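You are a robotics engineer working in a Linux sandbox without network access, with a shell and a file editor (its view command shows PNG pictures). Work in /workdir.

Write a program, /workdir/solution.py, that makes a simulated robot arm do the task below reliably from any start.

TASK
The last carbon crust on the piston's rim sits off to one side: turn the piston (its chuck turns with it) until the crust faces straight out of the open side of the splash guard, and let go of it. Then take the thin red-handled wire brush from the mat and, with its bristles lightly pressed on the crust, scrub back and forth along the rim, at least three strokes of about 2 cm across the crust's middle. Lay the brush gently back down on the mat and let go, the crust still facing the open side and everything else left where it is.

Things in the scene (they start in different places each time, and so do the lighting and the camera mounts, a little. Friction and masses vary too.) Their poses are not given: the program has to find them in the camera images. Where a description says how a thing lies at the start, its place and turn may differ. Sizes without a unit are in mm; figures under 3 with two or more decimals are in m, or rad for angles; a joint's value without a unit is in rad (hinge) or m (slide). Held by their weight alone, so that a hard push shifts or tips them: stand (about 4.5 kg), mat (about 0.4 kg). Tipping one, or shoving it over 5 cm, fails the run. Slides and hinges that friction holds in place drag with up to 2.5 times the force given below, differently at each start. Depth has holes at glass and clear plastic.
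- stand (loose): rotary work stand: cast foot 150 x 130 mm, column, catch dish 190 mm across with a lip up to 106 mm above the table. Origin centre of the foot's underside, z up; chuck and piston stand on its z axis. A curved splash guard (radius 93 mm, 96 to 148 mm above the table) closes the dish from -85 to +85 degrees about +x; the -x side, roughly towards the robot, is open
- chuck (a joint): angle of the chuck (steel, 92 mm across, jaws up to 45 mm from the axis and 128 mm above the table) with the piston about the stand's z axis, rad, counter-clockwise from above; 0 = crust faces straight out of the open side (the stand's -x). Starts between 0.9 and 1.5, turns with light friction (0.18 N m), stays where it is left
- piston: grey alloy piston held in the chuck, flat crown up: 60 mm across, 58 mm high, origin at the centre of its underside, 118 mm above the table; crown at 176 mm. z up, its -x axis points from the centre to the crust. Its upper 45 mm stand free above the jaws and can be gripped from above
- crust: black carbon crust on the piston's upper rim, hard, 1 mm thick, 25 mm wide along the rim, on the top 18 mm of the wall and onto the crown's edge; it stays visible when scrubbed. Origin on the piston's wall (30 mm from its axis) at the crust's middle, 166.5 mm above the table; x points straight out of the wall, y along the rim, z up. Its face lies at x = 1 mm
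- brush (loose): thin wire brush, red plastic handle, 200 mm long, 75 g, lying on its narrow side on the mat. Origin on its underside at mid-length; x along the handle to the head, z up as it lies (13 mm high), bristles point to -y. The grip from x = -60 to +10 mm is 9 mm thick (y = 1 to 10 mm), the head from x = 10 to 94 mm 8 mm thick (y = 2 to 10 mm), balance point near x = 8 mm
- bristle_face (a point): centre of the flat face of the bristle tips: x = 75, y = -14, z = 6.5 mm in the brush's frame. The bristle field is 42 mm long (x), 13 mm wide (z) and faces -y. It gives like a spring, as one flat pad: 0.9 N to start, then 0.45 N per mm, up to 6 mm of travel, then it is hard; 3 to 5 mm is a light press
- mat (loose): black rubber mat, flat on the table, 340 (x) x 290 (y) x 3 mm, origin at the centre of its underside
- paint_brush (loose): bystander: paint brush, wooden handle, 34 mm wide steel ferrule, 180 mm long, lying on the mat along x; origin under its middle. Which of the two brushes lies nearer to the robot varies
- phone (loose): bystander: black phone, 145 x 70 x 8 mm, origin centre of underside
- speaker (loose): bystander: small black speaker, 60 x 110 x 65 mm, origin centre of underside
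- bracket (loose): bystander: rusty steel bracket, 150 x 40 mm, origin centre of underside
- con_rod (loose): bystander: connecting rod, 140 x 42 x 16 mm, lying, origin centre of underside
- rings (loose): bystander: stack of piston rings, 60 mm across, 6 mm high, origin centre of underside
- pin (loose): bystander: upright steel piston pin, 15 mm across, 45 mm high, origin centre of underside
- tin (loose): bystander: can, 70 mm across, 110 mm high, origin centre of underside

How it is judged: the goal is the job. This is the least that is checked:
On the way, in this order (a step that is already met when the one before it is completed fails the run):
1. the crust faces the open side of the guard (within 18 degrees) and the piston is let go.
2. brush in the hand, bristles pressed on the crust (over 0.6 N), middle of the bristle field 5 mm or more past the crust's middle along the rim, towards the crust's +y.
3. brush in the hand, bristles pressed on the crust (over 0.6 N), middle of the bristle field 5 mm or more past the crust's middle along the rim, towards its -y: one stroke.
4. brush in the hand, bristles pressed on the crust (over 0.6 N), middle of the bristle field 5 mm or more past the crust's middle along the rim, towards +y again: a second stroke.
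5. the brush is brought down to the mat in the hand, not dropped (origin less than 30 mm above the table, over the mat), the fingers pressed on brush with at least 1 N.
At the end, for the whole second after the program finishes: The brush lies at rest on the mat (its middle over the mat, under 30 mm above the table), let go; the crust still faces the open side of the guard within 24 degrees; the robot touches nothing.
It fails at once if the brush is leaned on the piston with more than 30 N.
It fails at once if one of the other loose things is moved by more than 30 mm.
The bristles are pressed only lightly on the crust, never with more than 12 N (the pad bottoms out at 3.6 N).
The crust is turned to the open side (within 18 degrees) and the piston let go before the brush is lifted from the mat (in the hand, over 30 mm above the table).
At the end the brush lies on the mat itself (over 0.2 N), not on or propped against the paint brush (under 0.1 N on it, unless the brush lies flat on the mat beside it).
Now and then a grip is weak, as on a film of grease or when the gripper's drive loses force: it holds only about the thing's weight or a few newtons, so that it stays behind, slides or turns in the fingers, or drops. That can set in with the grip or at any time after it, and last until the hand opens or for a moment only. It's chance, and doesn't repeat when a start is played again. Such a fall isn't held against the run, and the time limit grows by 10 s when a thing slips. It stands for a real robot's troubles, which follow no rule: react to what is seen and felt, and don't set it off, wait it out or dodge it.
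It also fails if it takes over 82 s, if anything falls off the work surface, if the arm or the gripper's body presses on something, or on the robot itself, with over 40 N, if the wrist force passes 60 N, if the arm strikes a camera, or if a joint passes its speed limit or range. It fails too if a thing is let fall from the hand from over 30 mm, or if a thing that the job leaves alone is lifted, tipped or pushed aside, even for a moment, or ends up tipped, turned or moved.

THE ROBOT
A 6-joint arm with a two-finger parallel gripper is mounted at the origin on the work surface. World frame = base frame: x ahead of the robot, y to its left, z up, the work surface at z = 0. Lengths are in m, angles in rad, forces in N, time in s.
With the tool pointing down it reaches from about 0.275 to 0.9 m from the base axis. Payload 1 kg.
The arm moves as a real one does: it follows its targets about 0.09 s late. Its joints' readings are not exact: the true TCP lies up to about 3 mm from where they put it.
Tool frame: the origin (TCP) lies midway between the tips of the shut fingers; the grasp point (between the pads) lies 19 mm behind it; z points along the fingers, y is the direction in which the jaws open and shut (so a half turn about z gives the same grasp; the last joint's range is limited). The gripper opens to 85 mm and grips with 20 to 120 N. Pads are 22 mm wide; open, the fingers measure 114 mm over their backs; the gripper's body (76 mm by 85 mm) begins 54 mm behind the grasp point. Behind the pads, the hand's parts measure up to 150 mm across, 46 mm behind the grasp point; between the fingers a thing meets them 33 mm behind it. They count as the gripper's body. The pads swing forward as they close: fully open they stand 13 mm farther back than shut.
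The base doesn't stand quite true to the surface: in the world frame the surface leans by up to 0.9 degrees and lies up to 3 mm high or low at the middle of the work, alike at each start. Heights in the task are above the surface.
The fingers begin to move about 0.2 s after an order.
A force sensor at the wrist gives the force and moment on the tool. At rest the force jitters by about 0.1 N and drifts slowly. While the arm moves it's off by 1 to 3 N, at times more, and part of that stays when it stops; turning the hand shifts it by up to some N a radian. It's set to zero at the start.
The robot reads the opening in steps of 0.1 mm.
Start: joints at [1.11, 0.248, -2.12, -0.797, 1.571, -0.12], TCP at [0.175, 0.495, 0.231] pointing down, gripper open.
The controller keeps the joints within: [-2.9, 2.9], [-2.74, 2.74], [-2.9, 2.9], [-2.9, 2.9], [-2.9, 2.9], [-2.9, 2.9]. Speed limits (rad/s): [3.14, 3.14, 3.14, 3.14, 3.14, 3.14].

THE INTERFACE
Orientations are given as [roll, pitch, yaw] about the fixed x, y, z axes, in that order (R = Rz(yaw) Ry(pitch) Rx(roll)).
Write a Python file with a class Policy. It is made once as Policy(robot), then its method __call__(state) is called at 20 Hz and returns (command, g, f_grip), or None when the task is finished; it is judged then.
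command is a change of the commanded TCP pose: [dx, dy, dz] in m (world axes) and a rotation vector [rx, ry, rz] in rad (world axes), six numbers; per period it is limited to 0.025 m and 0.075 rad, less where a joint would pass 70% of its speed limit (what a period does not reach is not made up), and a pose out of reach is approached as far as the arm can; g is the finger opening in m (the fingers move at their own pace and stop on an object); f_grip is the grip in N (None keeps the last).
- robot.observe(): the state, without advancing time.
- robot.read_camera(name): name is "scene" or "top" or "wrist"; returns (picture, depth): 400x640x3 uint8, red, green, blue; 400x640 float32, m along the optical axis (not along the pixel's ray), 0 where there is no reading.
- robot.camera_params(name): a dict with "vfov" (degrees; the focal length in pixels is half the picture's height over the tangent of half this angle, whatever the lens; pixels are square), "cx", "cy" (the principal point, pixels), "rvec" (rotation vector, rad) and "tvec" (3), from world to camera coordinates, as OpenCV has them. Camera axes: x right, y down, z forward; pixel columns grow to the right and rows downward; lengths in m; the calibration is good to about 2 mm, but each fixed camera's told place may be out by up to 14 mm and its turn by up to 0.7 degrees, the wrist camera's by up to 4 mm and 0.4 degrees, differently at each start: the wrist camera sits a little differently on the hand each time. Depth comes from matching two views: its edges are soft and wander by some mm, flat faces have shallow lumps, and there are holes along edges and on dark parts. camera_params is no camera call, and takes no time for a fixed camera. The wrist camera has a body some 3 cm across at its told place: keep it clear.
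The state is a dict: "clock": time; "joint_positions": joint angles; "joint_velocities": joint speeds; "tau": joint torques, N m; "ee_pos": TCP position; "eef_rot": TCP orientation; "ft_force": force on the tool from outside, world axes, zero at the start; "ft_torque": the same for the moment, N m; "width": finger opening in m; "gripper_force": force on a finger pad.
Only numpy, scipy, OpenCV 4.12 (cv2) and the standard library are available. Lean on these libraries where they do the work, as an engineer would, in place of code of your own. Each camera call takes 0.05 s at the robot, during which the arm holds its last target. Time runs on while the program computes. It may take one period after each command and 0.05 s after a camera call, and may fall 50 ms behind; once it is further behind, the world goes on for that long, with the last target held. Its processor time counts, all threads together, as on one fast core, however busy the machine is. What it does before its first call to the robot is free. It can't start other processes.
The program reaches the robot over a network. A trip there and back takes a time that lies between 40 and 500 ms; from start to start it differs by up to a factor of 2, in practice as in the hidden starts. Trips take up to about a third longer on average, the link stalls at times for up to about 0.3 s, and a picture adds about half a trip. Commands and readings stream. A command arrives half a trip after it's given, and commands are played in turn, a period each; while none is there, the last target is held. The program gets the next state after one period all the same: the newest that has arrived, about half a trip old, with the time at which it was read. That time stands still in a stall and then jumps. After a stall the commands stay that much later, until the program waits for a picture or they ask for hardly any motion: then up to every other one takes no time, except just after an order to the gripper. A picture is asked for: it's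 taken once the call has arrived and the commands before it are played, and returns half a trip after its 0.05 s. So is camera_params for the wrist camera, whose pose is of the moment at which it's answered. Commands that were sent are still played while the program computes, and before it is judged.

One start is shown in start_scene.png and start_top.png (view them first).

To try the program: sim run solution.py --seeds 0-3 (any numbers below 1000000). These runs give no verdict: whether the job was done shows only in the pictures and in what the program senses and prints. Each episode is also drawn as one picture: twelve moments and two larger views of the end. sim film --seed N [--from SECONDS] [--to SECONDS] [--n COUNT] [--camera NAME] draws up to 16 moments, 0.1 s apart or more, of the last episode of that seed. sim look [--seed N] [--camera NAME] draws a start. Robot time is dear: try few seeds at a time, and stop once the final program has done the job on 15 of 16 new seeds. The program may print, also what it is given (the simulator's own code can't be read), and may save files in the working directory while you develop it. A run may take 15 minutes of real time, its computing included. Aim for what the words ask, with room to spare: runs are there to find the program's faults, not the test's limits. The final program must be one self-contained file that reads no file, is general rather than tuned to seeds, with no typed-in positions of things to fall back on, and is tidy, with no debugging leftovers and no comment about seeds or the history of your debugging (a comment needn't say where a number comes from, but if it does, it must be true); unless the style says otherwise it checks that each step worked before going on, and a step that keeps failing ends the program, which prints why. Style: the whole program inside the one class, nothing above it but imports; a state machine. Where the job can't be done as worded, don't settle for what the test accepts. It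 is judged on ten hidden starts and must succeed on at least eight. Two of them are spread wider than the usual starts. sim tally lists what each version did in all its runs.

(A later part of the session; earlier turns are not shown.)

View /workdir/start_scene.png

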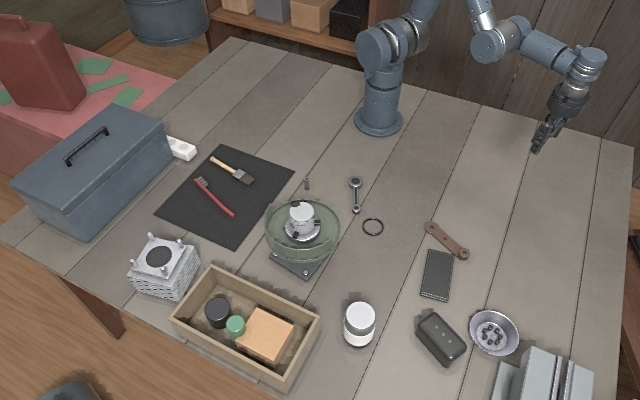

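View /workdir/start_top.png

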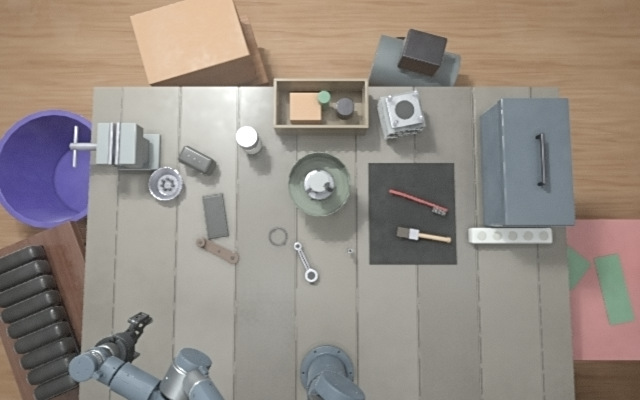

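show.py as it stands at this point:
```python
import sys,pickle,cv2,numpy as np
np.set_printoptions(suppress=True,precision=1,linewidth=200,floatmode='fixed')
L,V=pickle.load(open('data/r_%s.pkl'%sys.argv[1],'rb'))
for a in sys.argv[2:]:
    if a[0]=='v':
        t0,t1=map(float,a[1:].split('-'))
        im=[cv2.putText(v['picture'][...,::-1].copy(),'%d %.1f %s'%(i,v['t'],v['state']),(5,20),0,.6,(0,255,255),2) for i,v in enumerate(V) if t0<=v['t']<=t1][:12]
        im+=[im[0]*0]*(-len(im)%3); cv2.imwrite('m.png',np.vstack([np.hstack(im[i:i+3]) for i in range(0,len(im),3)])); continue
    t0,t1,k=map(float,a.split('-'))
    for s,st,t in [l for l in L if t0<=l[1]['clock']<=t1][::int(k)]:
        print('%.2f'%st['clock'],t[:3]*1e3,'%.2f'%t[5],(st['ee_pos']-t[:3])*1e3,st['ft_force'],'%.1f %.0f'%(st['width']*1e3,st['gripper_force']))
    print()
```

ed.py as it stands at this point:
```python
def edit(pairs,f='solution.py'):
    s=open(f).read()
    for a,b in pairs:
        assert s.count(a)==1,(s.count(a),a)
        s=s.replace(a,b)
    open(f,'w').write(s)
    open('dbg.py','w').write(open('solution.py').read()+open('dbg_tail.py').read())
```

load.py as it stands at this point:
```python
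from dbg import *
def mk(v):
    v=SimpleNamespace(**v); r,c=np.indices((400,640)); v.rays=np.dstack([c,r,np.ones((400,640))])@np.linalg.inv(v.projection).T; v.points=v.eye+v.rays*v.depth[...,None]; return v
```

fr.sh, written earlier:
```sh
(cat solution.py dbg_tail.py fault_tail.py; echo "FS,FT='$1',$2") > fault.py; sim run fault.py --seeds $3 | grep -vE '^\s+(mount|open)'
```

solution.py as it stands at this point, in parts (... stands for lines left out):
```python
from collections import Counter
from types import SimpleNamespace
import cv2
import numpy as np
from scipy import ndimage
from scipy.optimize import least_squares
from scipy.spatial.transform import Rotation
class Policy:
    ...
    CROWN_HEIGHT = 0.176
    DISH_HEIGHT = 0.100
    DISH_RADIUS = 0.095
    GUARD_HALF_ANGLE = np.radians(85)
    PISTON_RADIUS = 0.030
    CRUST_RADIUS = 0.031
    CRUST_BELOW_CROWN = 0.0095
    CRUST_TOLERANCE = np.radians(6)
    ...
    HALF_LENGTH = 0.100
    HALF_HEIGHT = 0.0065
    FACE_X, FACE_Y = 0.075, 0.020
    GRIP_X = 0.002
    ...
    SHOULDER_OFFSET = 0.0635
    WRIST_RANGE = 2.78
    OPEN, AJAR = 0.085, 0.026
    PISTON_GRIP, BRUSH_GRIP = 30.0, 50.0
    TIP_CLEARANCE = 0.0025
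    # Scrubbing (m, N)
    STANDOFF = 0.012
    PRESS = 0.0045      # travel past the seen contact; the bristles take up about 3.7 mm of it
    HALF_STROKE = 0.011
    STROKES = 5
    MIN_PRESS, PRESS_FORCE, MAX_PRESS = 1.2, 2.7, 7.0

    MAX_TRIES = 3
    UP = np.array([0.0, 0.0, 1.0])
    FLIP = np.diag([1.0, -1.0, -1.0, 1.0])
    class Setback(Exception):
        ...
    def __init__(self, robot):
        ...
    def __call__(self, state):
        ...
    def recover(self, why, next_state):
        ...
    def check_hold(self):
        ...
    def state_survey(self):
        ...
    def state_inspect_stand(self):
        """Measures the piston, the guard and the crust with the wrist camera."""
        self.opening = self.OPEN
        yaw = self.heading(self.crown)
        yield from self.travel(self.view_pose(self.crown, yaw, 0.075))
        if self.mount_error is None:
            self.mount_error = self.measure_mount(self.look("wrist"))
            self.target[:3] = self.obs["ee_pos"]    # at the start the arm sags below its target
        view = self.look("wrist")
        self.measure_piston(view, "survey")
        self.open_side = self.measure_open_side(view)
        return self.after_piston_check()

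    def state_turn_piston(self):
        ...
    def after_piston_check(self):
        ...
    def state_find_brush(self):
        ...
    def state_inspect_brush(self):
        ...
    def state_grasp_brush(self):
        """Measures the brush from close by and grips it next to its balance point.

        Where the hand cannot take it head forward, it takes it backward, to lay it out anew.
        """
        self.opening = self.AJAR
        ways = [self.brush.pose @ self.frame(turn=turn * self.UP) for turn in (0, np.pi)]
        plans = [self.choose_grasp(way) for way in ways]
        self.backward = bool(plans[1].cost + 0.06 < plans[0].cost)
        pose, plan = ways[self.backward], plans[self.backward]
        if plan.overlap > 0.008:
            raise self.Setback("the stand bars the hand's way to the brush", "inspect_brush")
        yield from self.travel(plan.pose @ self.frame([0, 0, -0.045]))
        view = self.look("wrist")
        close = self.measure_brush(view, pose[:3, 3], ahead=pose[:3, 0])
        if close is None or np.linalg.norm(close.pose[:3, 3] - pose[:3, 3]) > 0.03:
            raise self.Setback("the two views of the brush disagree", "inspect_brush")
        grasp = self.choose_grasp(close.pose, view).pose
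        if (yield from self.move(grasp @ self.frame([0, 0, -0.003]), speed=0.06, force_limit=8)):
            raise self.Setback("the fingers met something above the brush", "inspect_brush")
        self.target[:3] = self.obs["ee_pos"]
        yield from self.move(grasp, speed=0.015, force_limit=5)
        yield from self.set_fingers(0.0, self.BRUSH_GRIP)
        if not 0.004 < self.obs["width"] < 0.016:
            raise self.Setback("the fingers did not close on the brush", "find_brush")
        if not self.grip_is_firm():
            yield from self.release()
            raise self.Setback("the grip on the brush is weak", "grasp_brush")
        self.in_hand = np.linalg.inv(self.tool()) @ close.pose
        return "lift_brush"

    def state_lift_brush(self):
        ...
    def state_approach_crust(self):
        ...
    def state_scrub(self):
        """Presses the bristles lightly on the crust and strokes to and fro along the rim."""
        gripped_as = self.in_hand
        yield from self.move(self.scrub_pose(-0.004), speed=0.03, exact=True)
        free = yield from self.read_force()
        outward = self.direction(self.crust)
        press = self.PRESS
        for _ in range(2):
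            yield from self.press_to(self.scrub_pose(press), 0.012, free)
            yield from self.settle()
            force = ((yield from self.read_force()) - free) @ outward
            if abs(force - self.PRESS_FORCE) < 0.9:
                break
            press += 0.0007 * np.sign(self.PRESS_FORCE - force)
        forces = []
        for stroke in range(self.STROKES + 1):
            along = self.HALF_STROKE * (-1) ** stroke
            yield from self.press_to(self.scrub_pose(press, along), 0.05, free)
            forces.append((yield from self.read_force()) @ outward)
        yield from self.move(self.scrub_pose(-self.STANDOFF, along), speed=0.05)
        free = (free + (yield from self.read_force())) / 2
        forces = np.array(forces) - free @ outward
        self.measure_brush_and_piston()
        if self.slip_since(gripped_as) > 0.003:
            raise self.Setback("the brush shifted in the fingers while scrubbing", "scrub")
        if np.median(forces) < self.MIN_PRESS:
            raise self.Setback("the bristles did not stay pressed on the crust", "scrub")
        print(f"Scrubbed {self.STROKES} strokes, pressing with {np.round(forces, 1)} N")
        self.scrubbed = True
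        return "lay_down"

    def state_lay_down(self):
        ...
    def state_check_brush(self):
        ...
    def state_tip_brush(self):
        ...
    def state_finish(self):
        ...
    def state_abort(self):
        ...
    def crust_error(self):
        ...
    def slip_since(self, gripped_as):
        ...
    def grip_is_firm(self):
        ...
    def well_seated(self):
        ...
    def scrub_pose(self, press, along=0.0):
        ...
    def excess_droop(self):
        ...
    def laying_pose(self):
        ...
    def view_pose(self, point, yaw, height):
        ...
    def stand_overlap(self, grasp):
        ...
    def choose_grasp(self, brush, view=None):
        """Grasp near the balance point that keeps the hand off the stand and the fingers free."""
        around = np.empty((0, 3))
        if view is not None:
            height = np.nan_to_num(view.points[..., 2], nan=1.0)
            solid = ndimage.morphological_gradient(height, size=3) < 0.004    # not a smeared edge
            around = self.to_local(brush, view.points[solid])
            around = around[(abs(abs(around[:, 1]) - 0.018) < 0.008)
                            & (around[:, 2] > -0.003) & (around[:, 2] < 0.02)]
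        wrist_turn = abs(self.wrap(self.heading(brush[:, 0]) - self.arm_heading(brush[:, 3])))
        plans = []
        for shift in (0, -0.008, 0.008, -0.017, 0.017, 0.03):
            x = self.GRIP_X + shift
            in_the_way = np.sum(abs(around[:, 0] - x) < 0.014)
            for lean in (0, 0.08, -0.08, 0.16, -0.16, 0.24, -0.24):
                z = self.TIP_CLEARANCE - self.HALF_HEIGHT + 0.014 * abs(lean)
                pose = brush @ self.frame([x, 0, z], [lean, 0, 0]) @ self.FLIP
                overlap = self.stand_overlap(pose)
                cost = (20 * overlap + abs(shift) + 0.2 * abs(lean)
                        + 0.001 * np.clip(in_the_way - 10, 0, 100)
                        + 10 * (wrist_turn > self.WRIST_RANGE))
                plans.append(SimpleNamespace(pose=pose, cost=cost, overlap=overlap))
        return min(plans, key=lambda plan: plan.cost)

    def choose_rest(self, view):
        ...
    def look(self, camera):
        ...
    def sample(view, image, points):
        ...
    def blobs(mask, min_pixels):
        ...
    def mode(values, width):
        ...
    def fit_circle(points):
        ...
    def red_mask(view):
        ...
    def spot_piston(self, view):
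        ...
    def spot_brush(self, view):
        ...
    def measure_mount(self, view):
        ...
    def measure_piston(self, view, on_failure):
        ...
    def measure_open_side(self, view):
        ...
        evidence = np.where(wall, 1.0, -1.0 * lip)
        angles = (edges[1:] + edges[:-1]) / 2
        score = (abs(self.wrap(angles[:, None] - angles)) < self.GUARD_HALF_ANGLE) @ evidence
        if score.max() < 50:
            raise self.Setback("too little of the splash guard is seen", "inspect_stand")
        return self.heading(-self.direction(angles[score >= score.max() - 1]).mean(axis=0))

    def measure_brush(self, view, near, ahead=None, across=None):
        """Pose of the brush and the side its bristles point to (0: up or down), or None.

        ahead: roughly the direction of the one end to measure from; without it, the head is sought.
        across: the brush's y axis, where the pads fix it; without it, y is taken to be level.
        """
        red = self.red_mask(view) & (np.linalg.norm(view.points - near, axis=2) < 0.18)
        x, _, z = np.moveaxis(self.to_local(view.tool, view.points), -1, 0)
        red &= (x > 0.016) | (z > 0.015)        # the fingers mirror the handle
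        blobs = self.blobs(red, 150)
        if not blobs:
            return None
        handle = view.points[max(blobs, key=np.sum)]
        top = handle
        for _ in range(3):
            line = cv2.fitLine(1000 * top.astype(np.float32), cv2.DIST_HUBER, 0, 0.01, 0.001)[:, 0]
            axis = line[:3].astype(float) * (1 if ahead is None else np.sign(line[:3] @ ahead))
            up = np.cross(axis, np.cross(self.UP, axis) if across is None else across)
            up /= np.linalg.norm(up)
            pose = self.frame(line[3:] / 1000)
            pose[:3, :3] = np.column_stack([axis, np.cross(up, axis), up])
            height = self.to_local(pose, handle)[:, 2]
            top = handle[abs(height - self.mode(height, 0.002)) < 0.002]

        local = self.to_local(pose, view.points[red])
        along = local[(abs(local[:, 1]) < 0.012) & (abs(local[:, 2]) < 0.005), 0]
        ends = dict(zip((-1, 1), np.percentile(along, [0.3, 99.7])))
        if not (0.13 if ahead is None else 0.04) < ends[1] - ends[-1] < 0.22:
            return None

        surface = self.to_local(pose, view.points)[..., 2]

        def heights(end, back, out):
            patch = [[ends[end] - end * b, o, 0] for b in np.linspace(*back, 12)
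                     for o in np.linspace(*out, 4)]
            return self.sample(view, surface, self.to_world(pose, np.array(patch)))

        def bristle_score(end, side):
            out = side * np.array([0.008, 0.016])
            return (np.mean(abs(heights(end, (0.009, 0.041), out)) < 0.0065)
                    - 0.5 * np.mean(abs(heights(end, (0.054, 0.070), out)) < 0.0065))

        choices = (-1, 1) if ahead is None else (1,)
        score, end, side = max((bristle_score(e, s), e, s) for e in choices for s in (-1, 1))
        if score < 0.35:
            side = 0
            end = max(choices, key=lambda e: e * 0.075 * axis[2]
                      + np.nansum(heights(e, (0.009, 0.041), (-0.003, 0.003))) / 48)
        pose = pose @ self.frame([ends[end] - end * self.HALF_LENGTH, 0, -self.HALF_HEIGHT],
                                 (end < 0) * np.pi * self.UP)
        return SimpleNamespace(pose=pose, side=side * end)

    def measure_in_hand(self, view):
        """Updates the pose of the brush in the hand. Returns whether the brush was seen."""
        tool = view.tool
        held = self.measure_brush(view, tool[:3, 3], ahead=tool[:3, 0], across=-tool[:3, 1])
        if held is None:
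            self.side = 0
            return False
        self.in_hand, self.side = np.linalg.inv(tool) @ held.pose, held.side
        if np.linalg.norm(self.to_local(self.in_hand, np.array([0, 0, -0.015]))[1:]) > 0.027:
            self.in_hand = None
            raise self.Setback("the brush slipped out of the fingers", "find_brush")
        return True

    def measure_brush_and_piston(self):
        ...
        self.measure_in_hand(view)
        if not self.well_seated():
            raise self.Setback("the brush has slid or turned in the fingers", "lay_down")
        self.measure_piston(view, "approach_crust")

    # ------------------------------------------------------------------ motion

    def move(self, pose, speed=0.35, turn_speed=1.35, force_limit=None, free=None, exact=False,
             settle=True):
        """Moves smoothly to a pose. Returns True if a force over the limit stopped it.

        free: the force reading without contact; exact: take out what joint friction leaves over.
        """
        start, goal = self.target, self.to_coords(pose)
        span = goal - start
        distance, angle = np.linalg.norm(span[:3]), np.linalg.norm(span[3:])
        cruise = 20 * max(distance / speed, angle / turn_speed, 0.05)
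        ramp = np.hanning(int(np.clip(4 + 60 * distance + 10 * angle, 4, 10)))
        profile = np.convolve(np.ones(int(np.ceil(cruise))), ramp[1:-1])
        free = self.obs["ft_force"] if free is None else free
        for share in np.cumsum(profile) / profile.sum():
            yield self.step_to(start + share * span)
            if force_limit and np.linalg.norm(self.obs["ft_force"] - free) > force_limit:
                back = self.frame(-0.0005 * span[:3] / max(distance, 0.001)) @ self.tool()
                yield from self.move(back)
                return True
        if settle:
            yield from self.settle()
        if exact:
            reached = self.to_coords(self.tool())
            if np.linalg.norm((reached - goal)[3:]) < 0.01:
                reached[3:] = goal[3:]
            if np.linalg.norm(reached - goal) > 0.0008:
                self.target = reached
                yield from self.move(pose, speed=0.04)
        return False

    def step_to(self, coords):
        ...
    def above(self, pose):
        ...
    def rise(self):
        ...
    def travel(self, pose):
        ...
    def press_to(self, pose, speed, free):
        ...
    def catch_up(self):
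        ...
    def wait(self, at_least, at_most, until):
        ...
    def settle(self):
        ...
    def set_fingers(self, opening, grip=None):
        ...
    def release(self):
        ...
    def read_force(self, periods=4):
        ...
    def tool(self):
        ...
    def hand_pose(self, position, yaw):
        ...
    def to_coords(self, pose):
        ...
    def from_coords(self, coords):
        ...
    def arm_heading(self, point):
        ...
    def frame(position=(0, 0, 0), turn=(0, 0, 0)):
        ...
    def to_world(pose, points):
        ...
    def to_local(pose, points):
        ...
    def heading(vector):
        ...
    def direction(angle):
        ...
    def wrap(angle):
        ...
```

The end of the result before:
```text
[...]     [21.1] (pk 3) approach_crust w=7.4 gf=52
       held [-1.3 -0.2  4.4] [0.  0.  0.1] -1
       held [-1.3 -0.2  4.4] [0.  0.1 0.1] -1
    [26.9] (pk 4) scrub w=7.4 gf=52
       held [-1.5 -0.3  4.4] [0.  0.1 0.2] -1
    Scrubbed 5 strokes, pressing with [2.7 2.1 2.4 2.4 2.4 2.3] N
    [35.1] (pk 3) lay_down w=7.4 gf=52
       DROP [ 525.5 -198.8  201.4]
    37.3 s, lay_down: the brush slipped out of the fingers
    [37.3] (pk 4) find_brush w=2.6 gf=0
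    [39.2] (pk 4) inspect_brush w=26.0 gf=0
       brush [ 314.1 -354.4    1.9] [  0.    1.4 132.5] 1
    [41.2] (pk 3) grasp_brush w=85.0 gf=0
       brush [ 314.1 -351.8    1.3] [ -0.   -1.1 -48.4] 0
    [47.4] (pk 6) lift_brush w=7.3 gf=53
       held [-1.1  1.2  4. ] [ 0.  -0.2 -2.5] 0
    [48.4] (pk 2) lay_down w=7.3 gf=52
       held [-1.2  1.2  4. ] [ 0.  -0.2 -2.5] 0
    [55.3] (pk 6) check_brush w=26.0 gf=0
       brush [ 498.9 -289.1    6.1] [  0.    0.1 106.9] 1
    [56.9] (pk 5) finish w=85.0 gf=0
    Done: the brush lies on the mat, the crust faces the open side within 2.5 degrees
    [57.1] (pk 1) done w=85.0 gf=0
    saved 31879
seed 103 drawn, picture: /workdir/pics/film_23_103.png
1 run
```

```bash
cd /workdir; python3 show.py 41844 v20.9-46 27.5-30.3-3 41.3-43.2-2
```

View /workdir/m.png

```text
27.51 [ 534.0 -142.1    8.8] -2.91 [ 1.6  0.1 10.3] [-0.5 -2.5 -0.2] 26.0 0
27.65 [ 532.9 -142.2    2.2] -2.91 [1.3 0.1 9.0] [-0.5 -2.5 -0.0] 26.0 0
27.88 [ 532.8 -142.2    1.8] -2.91 [-0.7  0.1 -0.4] [-0.5 -2.1 -0.5] 26.0 0
28.02 [ 532.6 -142.3    1.4] -2.91 [-0.0 -0.0  0.4] [-0.5 -2.3  0.0] 26.0 0
28.18 [ 532.7 -142.2   -0.8] -2.91 [-0.1 -0.0  2.6] [-0.5 -2.2  0.1] 26.0 0
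28.39 [ 532.7 -142.2   -1.2] -2.91 [ 0.1 -0.1  1.5] [-5.3  0.2 10.8] 26.0 5
28.53 [ 532.7 -142.2   -1.2] -2.91 [ 0.1 -0.2  1.4] [-6.0  0.7 11.5] 26.0 6
28.76 [ 532.7 -142.2   -1.2] -2.91 [ 0.1 -0.1  1.5] [-5.9  0.4 11.6] 26.0 6
28.90 [ 532.7 -142.2   -1.2] -2.91 [ 0.4 -2.1  1.8] [-0.1 -6.3  4.5] 21.3 2
28.90 [ 532.7 -142.2   -1.2] -2.91 [ 0.4 -2.1  1.8] [-0.1 -6.3  4.5] 21.3 2
29.21 [ 532.7 -142.2   -1.2] -2.91 [ 0.6 -2.5  2.2] [-2.8 -4.6  9.6] 11.2 54
29.35 [ 532.9 -142.2    4.0] -2.91 [ 0.4 -2.5 -3.0] [-2.8 -4.1  9.4] 11.2 55
29.51 [ 533.2 -142.1   11.7] -2.91 [  0.1  -2.6 -10.6] [-1.6 -4.8  6.5] 11.2 54
29.66 [ 533.4 -142.1   16.8] -2.91 [ -1.7  -0.5 -12.5] [-0.4 -1.7 -1.6] 11.2 51
29.92 [ 533.4 -142.1   16.8] -2.91 [ 0.4 -0.9  0.2] [-0.5 -1.7  0.1] 11.2 51
30.07 [ 533.4 -142.1   17.3] -2.91 [-0.4 -0.6 -0.6] [-0.1 -2.0 -0.8] 11.2 51

41.40 [ 618.5 -362.1   18.5] -1.57 [-1.3  1.3 -1.2] [ 0.6 -1.7 -1.1] 0.0 0
41.49 [ 618.5 -362.1   18.5] -1.57 [-0.3  0.4 -0.6] [ 0.9 -2.0  0.2] 0.0 0
41.59 [ 618.5 -362.1   18.5] -1.57 [ 0.3 -0.2  0.0] [ 0.9 -2.2 -0.1] 0.0 0
41.70 [ 616.9 -362.1   18.5] -1.57 [ 1.9 -0.2  0.1] [ 1.0 -2.0 -0.0] 0.0 0
41.79 [ 612.3 -362.1   18.5] -1.57 [ 6.4 -0.2 -0.1] [ 0.8 -2.0  0.0] 0.0 0
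41.90 [ 607.3 -362.2   18.5] -1.57 [10.1 -0.7 -0.1] [ 2.0 -2.0  0.0] 0.0 0
42.00 [ 602.3 -362.2   18.5] -1.57 [ 9.6 -0.2 -1.2] [ 1.0 -1.6 -0.2] 0.0 0
42.10 [ 597.3 -362.2   18.5] -1.57 [ 9.8 -0.2 -0.6] [ 1.4 -1.9 -0.1] 0.0 0
42.19 [ 592.3 -362.2   18.5] -1.57 [10.3 -0.3 -0.1] [ 0.7 -1.8 -0.1] 0.0 0
42.29 [ 587.3 -362.2   18.5] -1.57 [10.2 -0.2  0.0] [ 1.1 -1.4  0.1] 0.0 0
42.39 [ 583.9 -362.3   18.5] -1.57 [ 8.6 -0.1  0.2] [ 1.3 -1.8  0.0] 0.0 0
42.50 [ 583.5 -362.3   18.5] -1.57 [ 3.6 -0.1  0.2] [ 0.8 -1.6  0.2] 0.0 0
42.66 [ 583.5 -362.3   18.5] -1.57 [-0.0 -0.2  0.1] [ 1.1 -2.0  0.0] 0.0 0
42.77 [ 583.5 -362.3   22.3] -1.57 [ 0.1 -0.1 -3.5] [ 1.3 -2.1  0.2] 0.0 0
42.87 [ 583.5 -362.3   44.8] -1.57 [  0.1  -0.1 -26.0] [ 1.5 -1.9 -0.2] 0.0 0
42.96 [ 583.6 -361.9   48.8] -1.57 [ -1.5   0.5 -26.1] [ 1.4 -1.4 -2.9] 0.0 0
43.06 [ 584.9 -357.0   53.2] -1.57 [ 0.2 -6.2 -8.4] [ 2.3 -1.8  2.3] 0.0 0
43.16 [ 588.8 -342.2   66.5] -1.57 [ -3.1 -21.9 -13.4] [ 1.5 -1.9  0.6] 0.0 0
```

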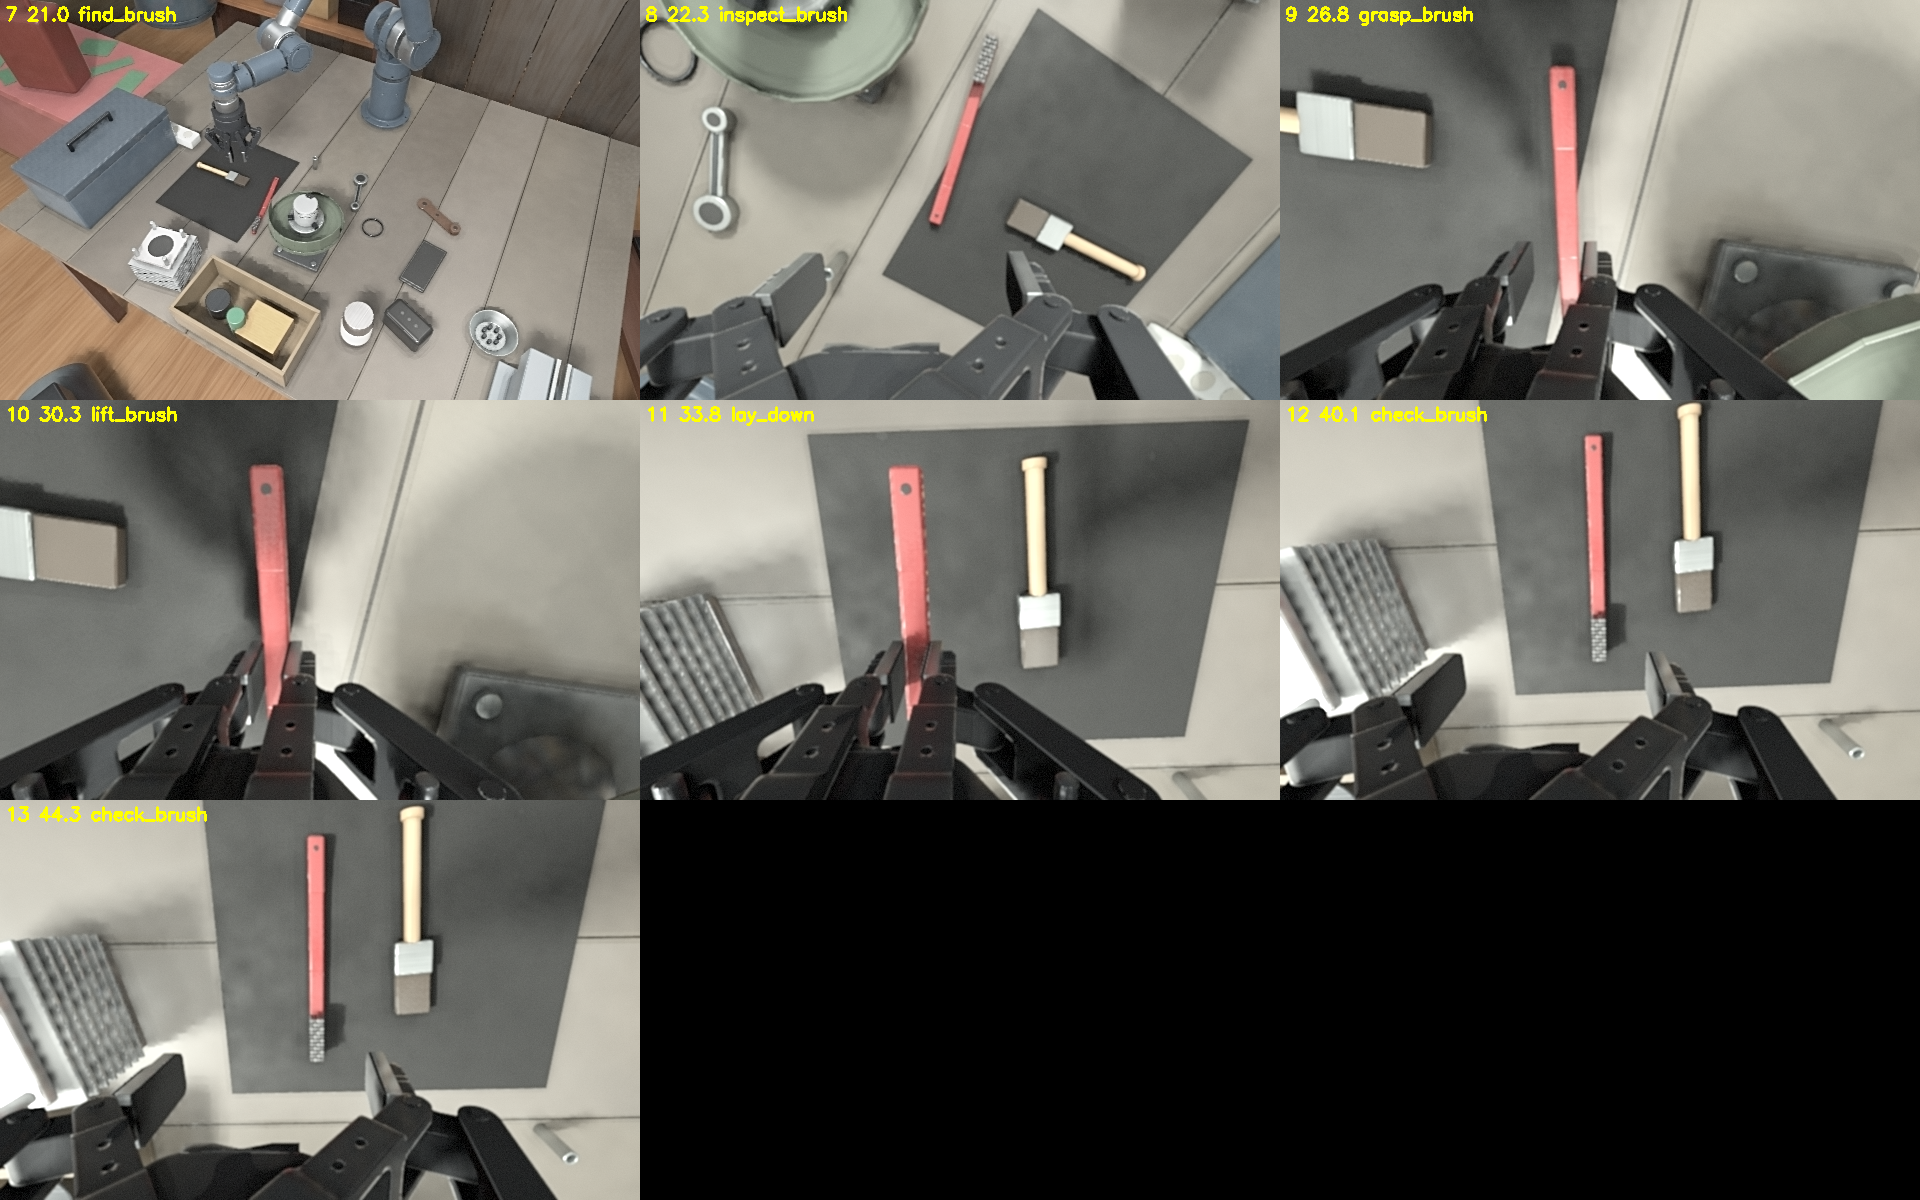

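```bash
cd /workdir; cat > e4.py <<'E'
from ed import edit
s=open('solution.py').read()
def between(a,b): i=s.index(a); return s[i:s.index(b,i)]
edit([
(between('    def measure_brush(','    def measure_in_hand'),'''    def fit_handle(self, view, near, ahead, across):
        """A frame on the red handle's top face with x along it, and the x of its ends; or None."""
        red = self.red_mask(view) & (np.linalg.norm(view.points - near, axis=2) < 0.18)
        x, _, z = np.moveaxis(self.to_local(view.tool, view.points), -1, 0)
        red &= (x > 0.016) | (z > 0.015)        # the fingers mirror the handle
        blobs = self.blobs(red, 150)
        if not blobs:
            return None
        top = handle = view.points[max(blobs, key=np.sum)]
        for _ in range(3):
            line = cv2.fitLine(1000 * top.astype(np.float32), cv2.DIST_HUBER, 0, 0.01, 0.001)[:, 0]
            axis = line[:3].astype(float) * (1 if ahead is None else np.sign(line[:3] @ ahead))
            up = np.cross(axis, np.cross(self.UP, axis) if across is None else across)
            up /= np.linalg.norm(up)
            face = self.frame(line[3:] / 1000)
            face[:3, :3] = np.column_stack([axis, np.cross(up, axis), up])
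            height = self.to_local(face, handle)[:, 2]
            top = handle[abs(height - self.mode(height, 0.002)) < 0.002]
        x, y, z = self.to_local(face, view.points[red]).T
        ends = np.percentile(x[(abs(y) < 0.012) & (z > -0.005) & (z < 0.008)], [0.3, 99.7])
        if not (0.13 if ahead is None else 0.04) < ends[1] - ends[0] < 0.22:
            return None
        return face, dict(zip((-1, 1), ends))

    def measure_brush(self, view, near, ahead=None, across=None):
        """Pose of the brush and the side its bristles point to (0: neither), or None.

        ahead: roughly the direction of the one end to measure from; without it, the head is sought.
        across: the brush's y axis, where the pads fix it; without it, y is taken to be level.
        """
        fit = self.fit_handle(view, near, ahead, across)
        if fit is None:
            return None
        face, ends = fit
        x, y, z = np.moveaxis(self.to_local(face, view.points), -1, 0)

        def share_level(end, side, first, last):
            """How much of a patch beside the handle is about level with the handle's top."""
            patch = [[ends[end] - end * back, side * out, 0]
                     for back in np.linspace(first, last, 12) for out in (0.008, 0.012, 0.016)]
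            return np.mean(abs(self.sample(view, z, self.to_world(face, np.array(patch)))) < 0.0065)

        score, end, side = max(
            (share_level(e, s, 0.009, 0.041) - 0.5 * share_level(e, s, 0.054, 0.070), e, s)
            for e in ((-1, 1) if ahead is None else (1,)) for s in (-1, 1))
        if score < 0.35:
            side = 0
            # Bristles that point up hide the head; bristles that point down raise it.
            end = 1 if face[2, 0] > 0 else -1
            for e in (-1, 1):
                tuft = x[(abs(x - ends[e]) < 0.055) & (abs(y) < 0.004) & (abs(z - 0.016) < 0.005)]
                if len(tuft) > 40 and tuft.std() > 0.008:
                    end, ends[e] = e, np.median(tuft) + e * (self.HALF_LENGTH - self.FACE_X)
            end = end if ahead is None else 1
        pose = face @ self.frame([ends[end] - end * self.HALF_LENGTH, 0, -self.HALF_HEIGHT],
                                 (end < 0) * np.pi * self.UP)
        return SimpleNamespace(pose=pose, side=side * end)

'''),
('''            around = around[(abs(abs(around[:, 1]) - 0.018) < 0.008)
                            & (around[:, 2] > -0.003) & (around[:, 2] < 0.02)]
''','''            around = around[(abs(abs(around[:, 1]) - 0.018) < 0.007) & (around[:, 2] < 0.02)]
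'''),
('''            in_the_way = np.sum(abs(around[:, 0] - x) < 0.014)
''','''            below = around[abs(around[:, 0] - x) < 0.014, 2]
            floor = np.percentile(below, 98) if len(below) > 50 else -self.HALF_HEIGHT
            raised = np.clip(floor + self.HALF_HEIGHT - 0.0015, 0, 0.006)
'''),
("- self.HALF_HEIGHT + 0.014 * abs(lean)","- self.HALF_HEIGHT + raised + 0.014 * abs(lean)"),
('''0.2 * abs(lean)
                        + 0.001 * np.clip(in_the_way - 10, 0, 100)
''','''0.2 * abs(lean) + 8 * raised
'''),
(between('        for share in np.cumsum','        if exact:'),'''
        def blocked():
            return np.linalg.norm(self.obs["ft_force"] - free) > force_limit

        for share in np.cumsum(profile) / profile.sum():
            yield self.step_to(start + share * span)
            if blocked():
                break
        if settle and not blocked():
            yield from self.settle()
        if blocked():
            yield from self.move(self.frame(-0.0005 * span[:3] / max(distance, 0.001)) @ self.tool())
            return True
'''),
("force_limit=None, free=None, exact=False,\n             settle=True","force_limit=np.inf, free=None, exact=False,\n             settle=True"),
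])
E
python3 e4.py; python3 -c "
from load import *
L,V=pickle.load(open('data/r_41844.pkl','rb')); p=Policy(None)
for i,n in ((8,[.54,-.14,0]),(12,[.59,-.28,0])): p.measure_brush(mk(V[i]),np.array(n))
"; sh fr.sh approach_crust 1.2 101 | grep -v crown
```

```text
   brush [ 544.2 -140.4    2.3] [ 0.   2.3 13.4] 0
   brush [ 593.2 -286.4    2.8] [ 0.   1.1 90.2] 0
seed 101: ran (68.15 s, 0.72 s of it while the program computed)
  peaks (forces smoothed over 0.04 s; joint_speed as a share of its limit): {'wrist_N': 12.97, 'joint_speed': 0.49}
  printed:
    [0.1] (pk 0) inspect_stand w=85.4 gf=0
    [3.3] (pk 3) turn_piston w=85.0 gf=0
    [10.9] (pk 22) inspect_brush w=85.0 gf=0
       brush [ 580.5 -206.     7. ] [ 0.  -0.4 -5.2] -1
       rest [ 616.5 -286.     7. ] [-0.2  0.2 90. ]
    [12.6] (pk 2) grasp_brush w=85.0 gf=0
       brush [ 580.4 -203.8    6.6] [ 0.  -0.3 -5.9] -1
    [17.3] (pk 3) lift_brush w=7.3 gf=53
       held [-1.7 -0.2  4.1] [-0.  -0.   0.5] -1
    [18.2] (pk 3) approach_crust w=7.3 gf=52
       DROP [ 579.3 -202.9  201.6]
    19.7 s, approach_crust: the grip on the brush went slack
    [19.7] (pk 4) lay_down w=9.8 gf=0
    20.1 s, lay_down: the brush slipped out of the fingers
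    [20.1] (pk 2) find_brush w=0.2 gf=0
    [21.4] (pk 3) inspect_brush w=26.0 gf=0
       brush [ 577.2 -187.6    6.5] [ 0.   4.7 42.9] 0
    [22.5] (pk 3) grasp_brush w=85.0 gf=0
       brush [ 579.5 -185.8    7.1] [-0.   4.1 42.6] 0
    [27.0] (pk 2) lift_brush w=11.3 gf=51
       held [0.3 0.3 2.6] [ 0.  -0.7 -0.9] 0
    [27.9] (pk 2) lay_down w=11.3 gf=51
       held [-1.6  1.5  2.3] [ 0.1 -1.  -3.2] 0
    [36.5] (pk 8) check_brush w=26.0 gf=0
       brush [ 618.2 -287.5    2.5] [-0.   1.4 93.6] 0
    [38.0] (pk 3) tip_brush w=85.0 gf=0
    [40.6] (pk 3) check_brush w=0.0 gf=0
       brush [ 630.9 -289.1    6.8] [ 0.   0.1 93.1] -1
    [42.2] (pk 4) grasp_brush w=85.0 gf=0
       brush [ 630.9 -287.7    6.6] [-0.   0.  92.7] -1
    [46.7] (pk 4) lift_brush w=7.3 gf=53
       held [-1.9 -0.2  3.9] [0.  0.1 0.5] -1
    [47.6] (pk 2) approach_crust w=7.3 gf=52
       held [-2.1 -0.3  4. ] [0.  0.1 0.5] -1
       held [-2.1 -0.4  4. ] [0.  0.1 0.7] -1
    [51.4] (pk 4) scrub w=7.3 gf=52
       held [-2.1 -0.3  4. ] [0.  0.1 0.7] -1
    Scrubbed 5 strokes, pressing with [2.5 2.  2.5 2.1 2.6 2. ] N
    [58.9] (pk 4) lay_down w=7.3 gf=52
       held [-2.2 -0.2  4. ] [0.  0.1 0.5] -1
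    [64.9] (pk 4) check_brush w=26.0 gf=0
       brush [ 616.5 -286.8    6.8] [ 0.   0.  90.3] -1
    [66.6] (pk 2) finish w=85.0 gf=0
    Done: the brush lies on the mat, the crust faces the open side within 2.0 degrees
    [66.8] (pk 1) done w=85.0 gf=0
    saved 41844
seed 101 drawn, picture: /workdir/pics/film_24_101.png
1 run
```

```bash
cd /workdir; cat > e5.py <<'E'
from ed import edit
edit([
("PRESS = 0.0045      # travel past the seen contact; the bristles take up about 3.7 mm of it","PRESS = 0.0049      # the hand's travel past the point where contact is expected"),
("self.PRESS_FORCE) < 0.9","self.PRESS_FORCE) < 0.7"),
("np.median(forces) < self.MIN_PRESS","np.sum(forces < self.MIN_PRESS) > 1"),
('''        self.target[:3] = self.obs["ee_pos"]
''','''        self.target[:3] = self.obs["ee_pos"]        # the last step takes out the tracking error
'''),
('''            yield from self.move(self.frame(-0.0005 * span[:3] / max(distance, 0.001)) @ self.tool())
''','''            back = -0.0005 * span[:3] / max(distance, 0.001)
            yield from self.move(self.frame(back) @ self.tool())
'''),
])
E
python3 e5.py; cat > f2_tail.py <<'E'

Dbg=Policy
class Policy(Dbg):
    def hook(s,out):
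        if s.state=='turn_piston' and not s.setbacks and out[1]==0: return out[0],0.063,out[2]
        return out
    def __call__(s,st):
        if s.state=='scrub' and len(s.setbacks)<2 and s.obs['clock']-s.t0>4: st=dict(st,gripper_force=3.)
        return super().__call__(st)
E
cat dbg.py f2_tail.py > fault.py; sim run fault.py --seeds 40; python3 - <<'E'
import pickle,glob,os,numpy as np
f=max(glob.glob('/workdir/data/r_*'),key=os.path.getmtime); L,V=pickle.load(open(f,'rb'))
S=[l for l in L if l[0]=='scrub'][-150:]; y=S[-60][2][5]; a=np.array([np.cos(y),np.sin(y),0]); T=np.array([l[2][:3]@a for l in S]); c=(T.max()+T.min())/2
print(np.round([(l[1]['ee_pos']@a-c)*1e3 for l in S[40::2]]).astype(int))
E
```

```text
seed 40: ran (77.09 s, 0.7 s of it while the program computed)
  peaks (forces smoothed over 0.04 s; joint_speed as a share of its limit): {'wrist_N': 14.88, 'joint_speed': 0.43}
  printed:
    [0.1] (pk 0) inspect_stand w=85.4 gf=0
       mount [-0.5 -1.6  3.6]
       crown [594.3 148.4 176.7] crust 237.5
       open 164.0
    [3.3] (pk 2) turn_piston w=85.0 gf=0
       crown [595.8 147.3 177. ] crust 234.0
    10.9 s, turn_piston: the piston did not turn with the hand
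       crown [596.  147.  176.7] crust 166.5
    [19.0] (pk 15) inspect_brush w=85.0 gf=0
       brush [ 533.6 -331.9    5.5] [   0.     0.4 -123.5] -1
       rest [ 545.6 -287.9    6.2] [-0.2 -0.4 75. ]
    [21.6] (pk 4) grasp_brush w=85.0 gf=0
       brush [ 533.8 -333.1    5.4] [   0.     0.5 -123.6] -1
    [27.8] (pk 2) lift_brush w=7.3 gf=53
       held [-3.3 -0.2  3.6] [0.  0.1 0.3] -1
    [28.9] (pk 2) approach_crust w=7.3 gf=53
       held [-3.2 -0.1  3.8] [0.  0.1 0.2] -1
       crown [593.7 148.4 175.9] crust 169.0
       held [-3.5 -0.3  3.8] [0.  0.2 0.4] -1
       crown [593.6 148.2 175.8] crust 169.5
    [34.8] (pk 3) scrub w=7.3 gf=53
    38.9 s, scrub: the grip on the brush went slack
    [38.9] (pk 4) lay_down w=7.3 gf=3
       held [-3.3 -0.1  3.6] [0.  0.  0.1] -1
    [45.6] (pk 4) check_brush w=26.0 gf=0
       brush [ 544.9 -289.7    5.9] [ 0.  -0.  75.7] -1
    [47.4] (pk 4) grasp_brush w=85.0 gf=0
       brush [ 545.8 -287.4    5.9] [ 0.  -0.  75.1] -1
    [52.4] (pk 4) lift_brush w=7.3 gf=52
       held [-2.5 -0.1  3.8] [0.  0.1 0.3] -1
    [53.4] (pk 2) approach_crust w=7.3 gf=52
       held [-2.7 -0.   3.8] [0.  0.1 0.1] -1
       crown [593.9 148.  176. ] crust 169.0
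       held [-2.5 -0.2  3.8] [0.  0.1 0.4] -1
       crown [593.5 148.4 175.7] crust 169.0
    [57.8] (pk 3) scrub w=7.3 gf=52
       held [-2.6 -0.1  3.8] [0.  0.1 0.3] -1
       crown [593.9 148.7 176.2] crust 170.5
    Scrubbed 5 strokes, pressing with [2.6 2.7 2.2 2.9 2.6 3. ] N
    [66.9] (pk 4) lay_down w=7.3 gf=52
       held [-2.5  0.   3.7] [0.  0.  0.1] -1
    [73.8] (pk 5) check_brush w=26.0 gf=0
       brush [ 545.9 -290.8    6. ] [ 0.  -0.  75.8] -1
    [75.5] (pk 4) finish w=85.0 gf=0
    Done: the brush lies on the mat, the crust faces the open side within 6.5 degrees
    [75.7] (pk 1) done w=85.0 gf=0
    saved 29332
seed 40 drawn, picture: /workdir/pics/film_25_40.png
1 run
[ -1  -1  -1  -1  -1  -1  -2  -6 -10 -12 -12 -12 -10  -6   2   7  10  10
  10  10   5  -1  -6 -10 -12 -12 -12 -10  -4   2   7  10  10  10  10   5
  -1  -6 -10 -12 -12 -12 -10  -4   2   7  10  10  10  10  10  10  10  10
  10]
```

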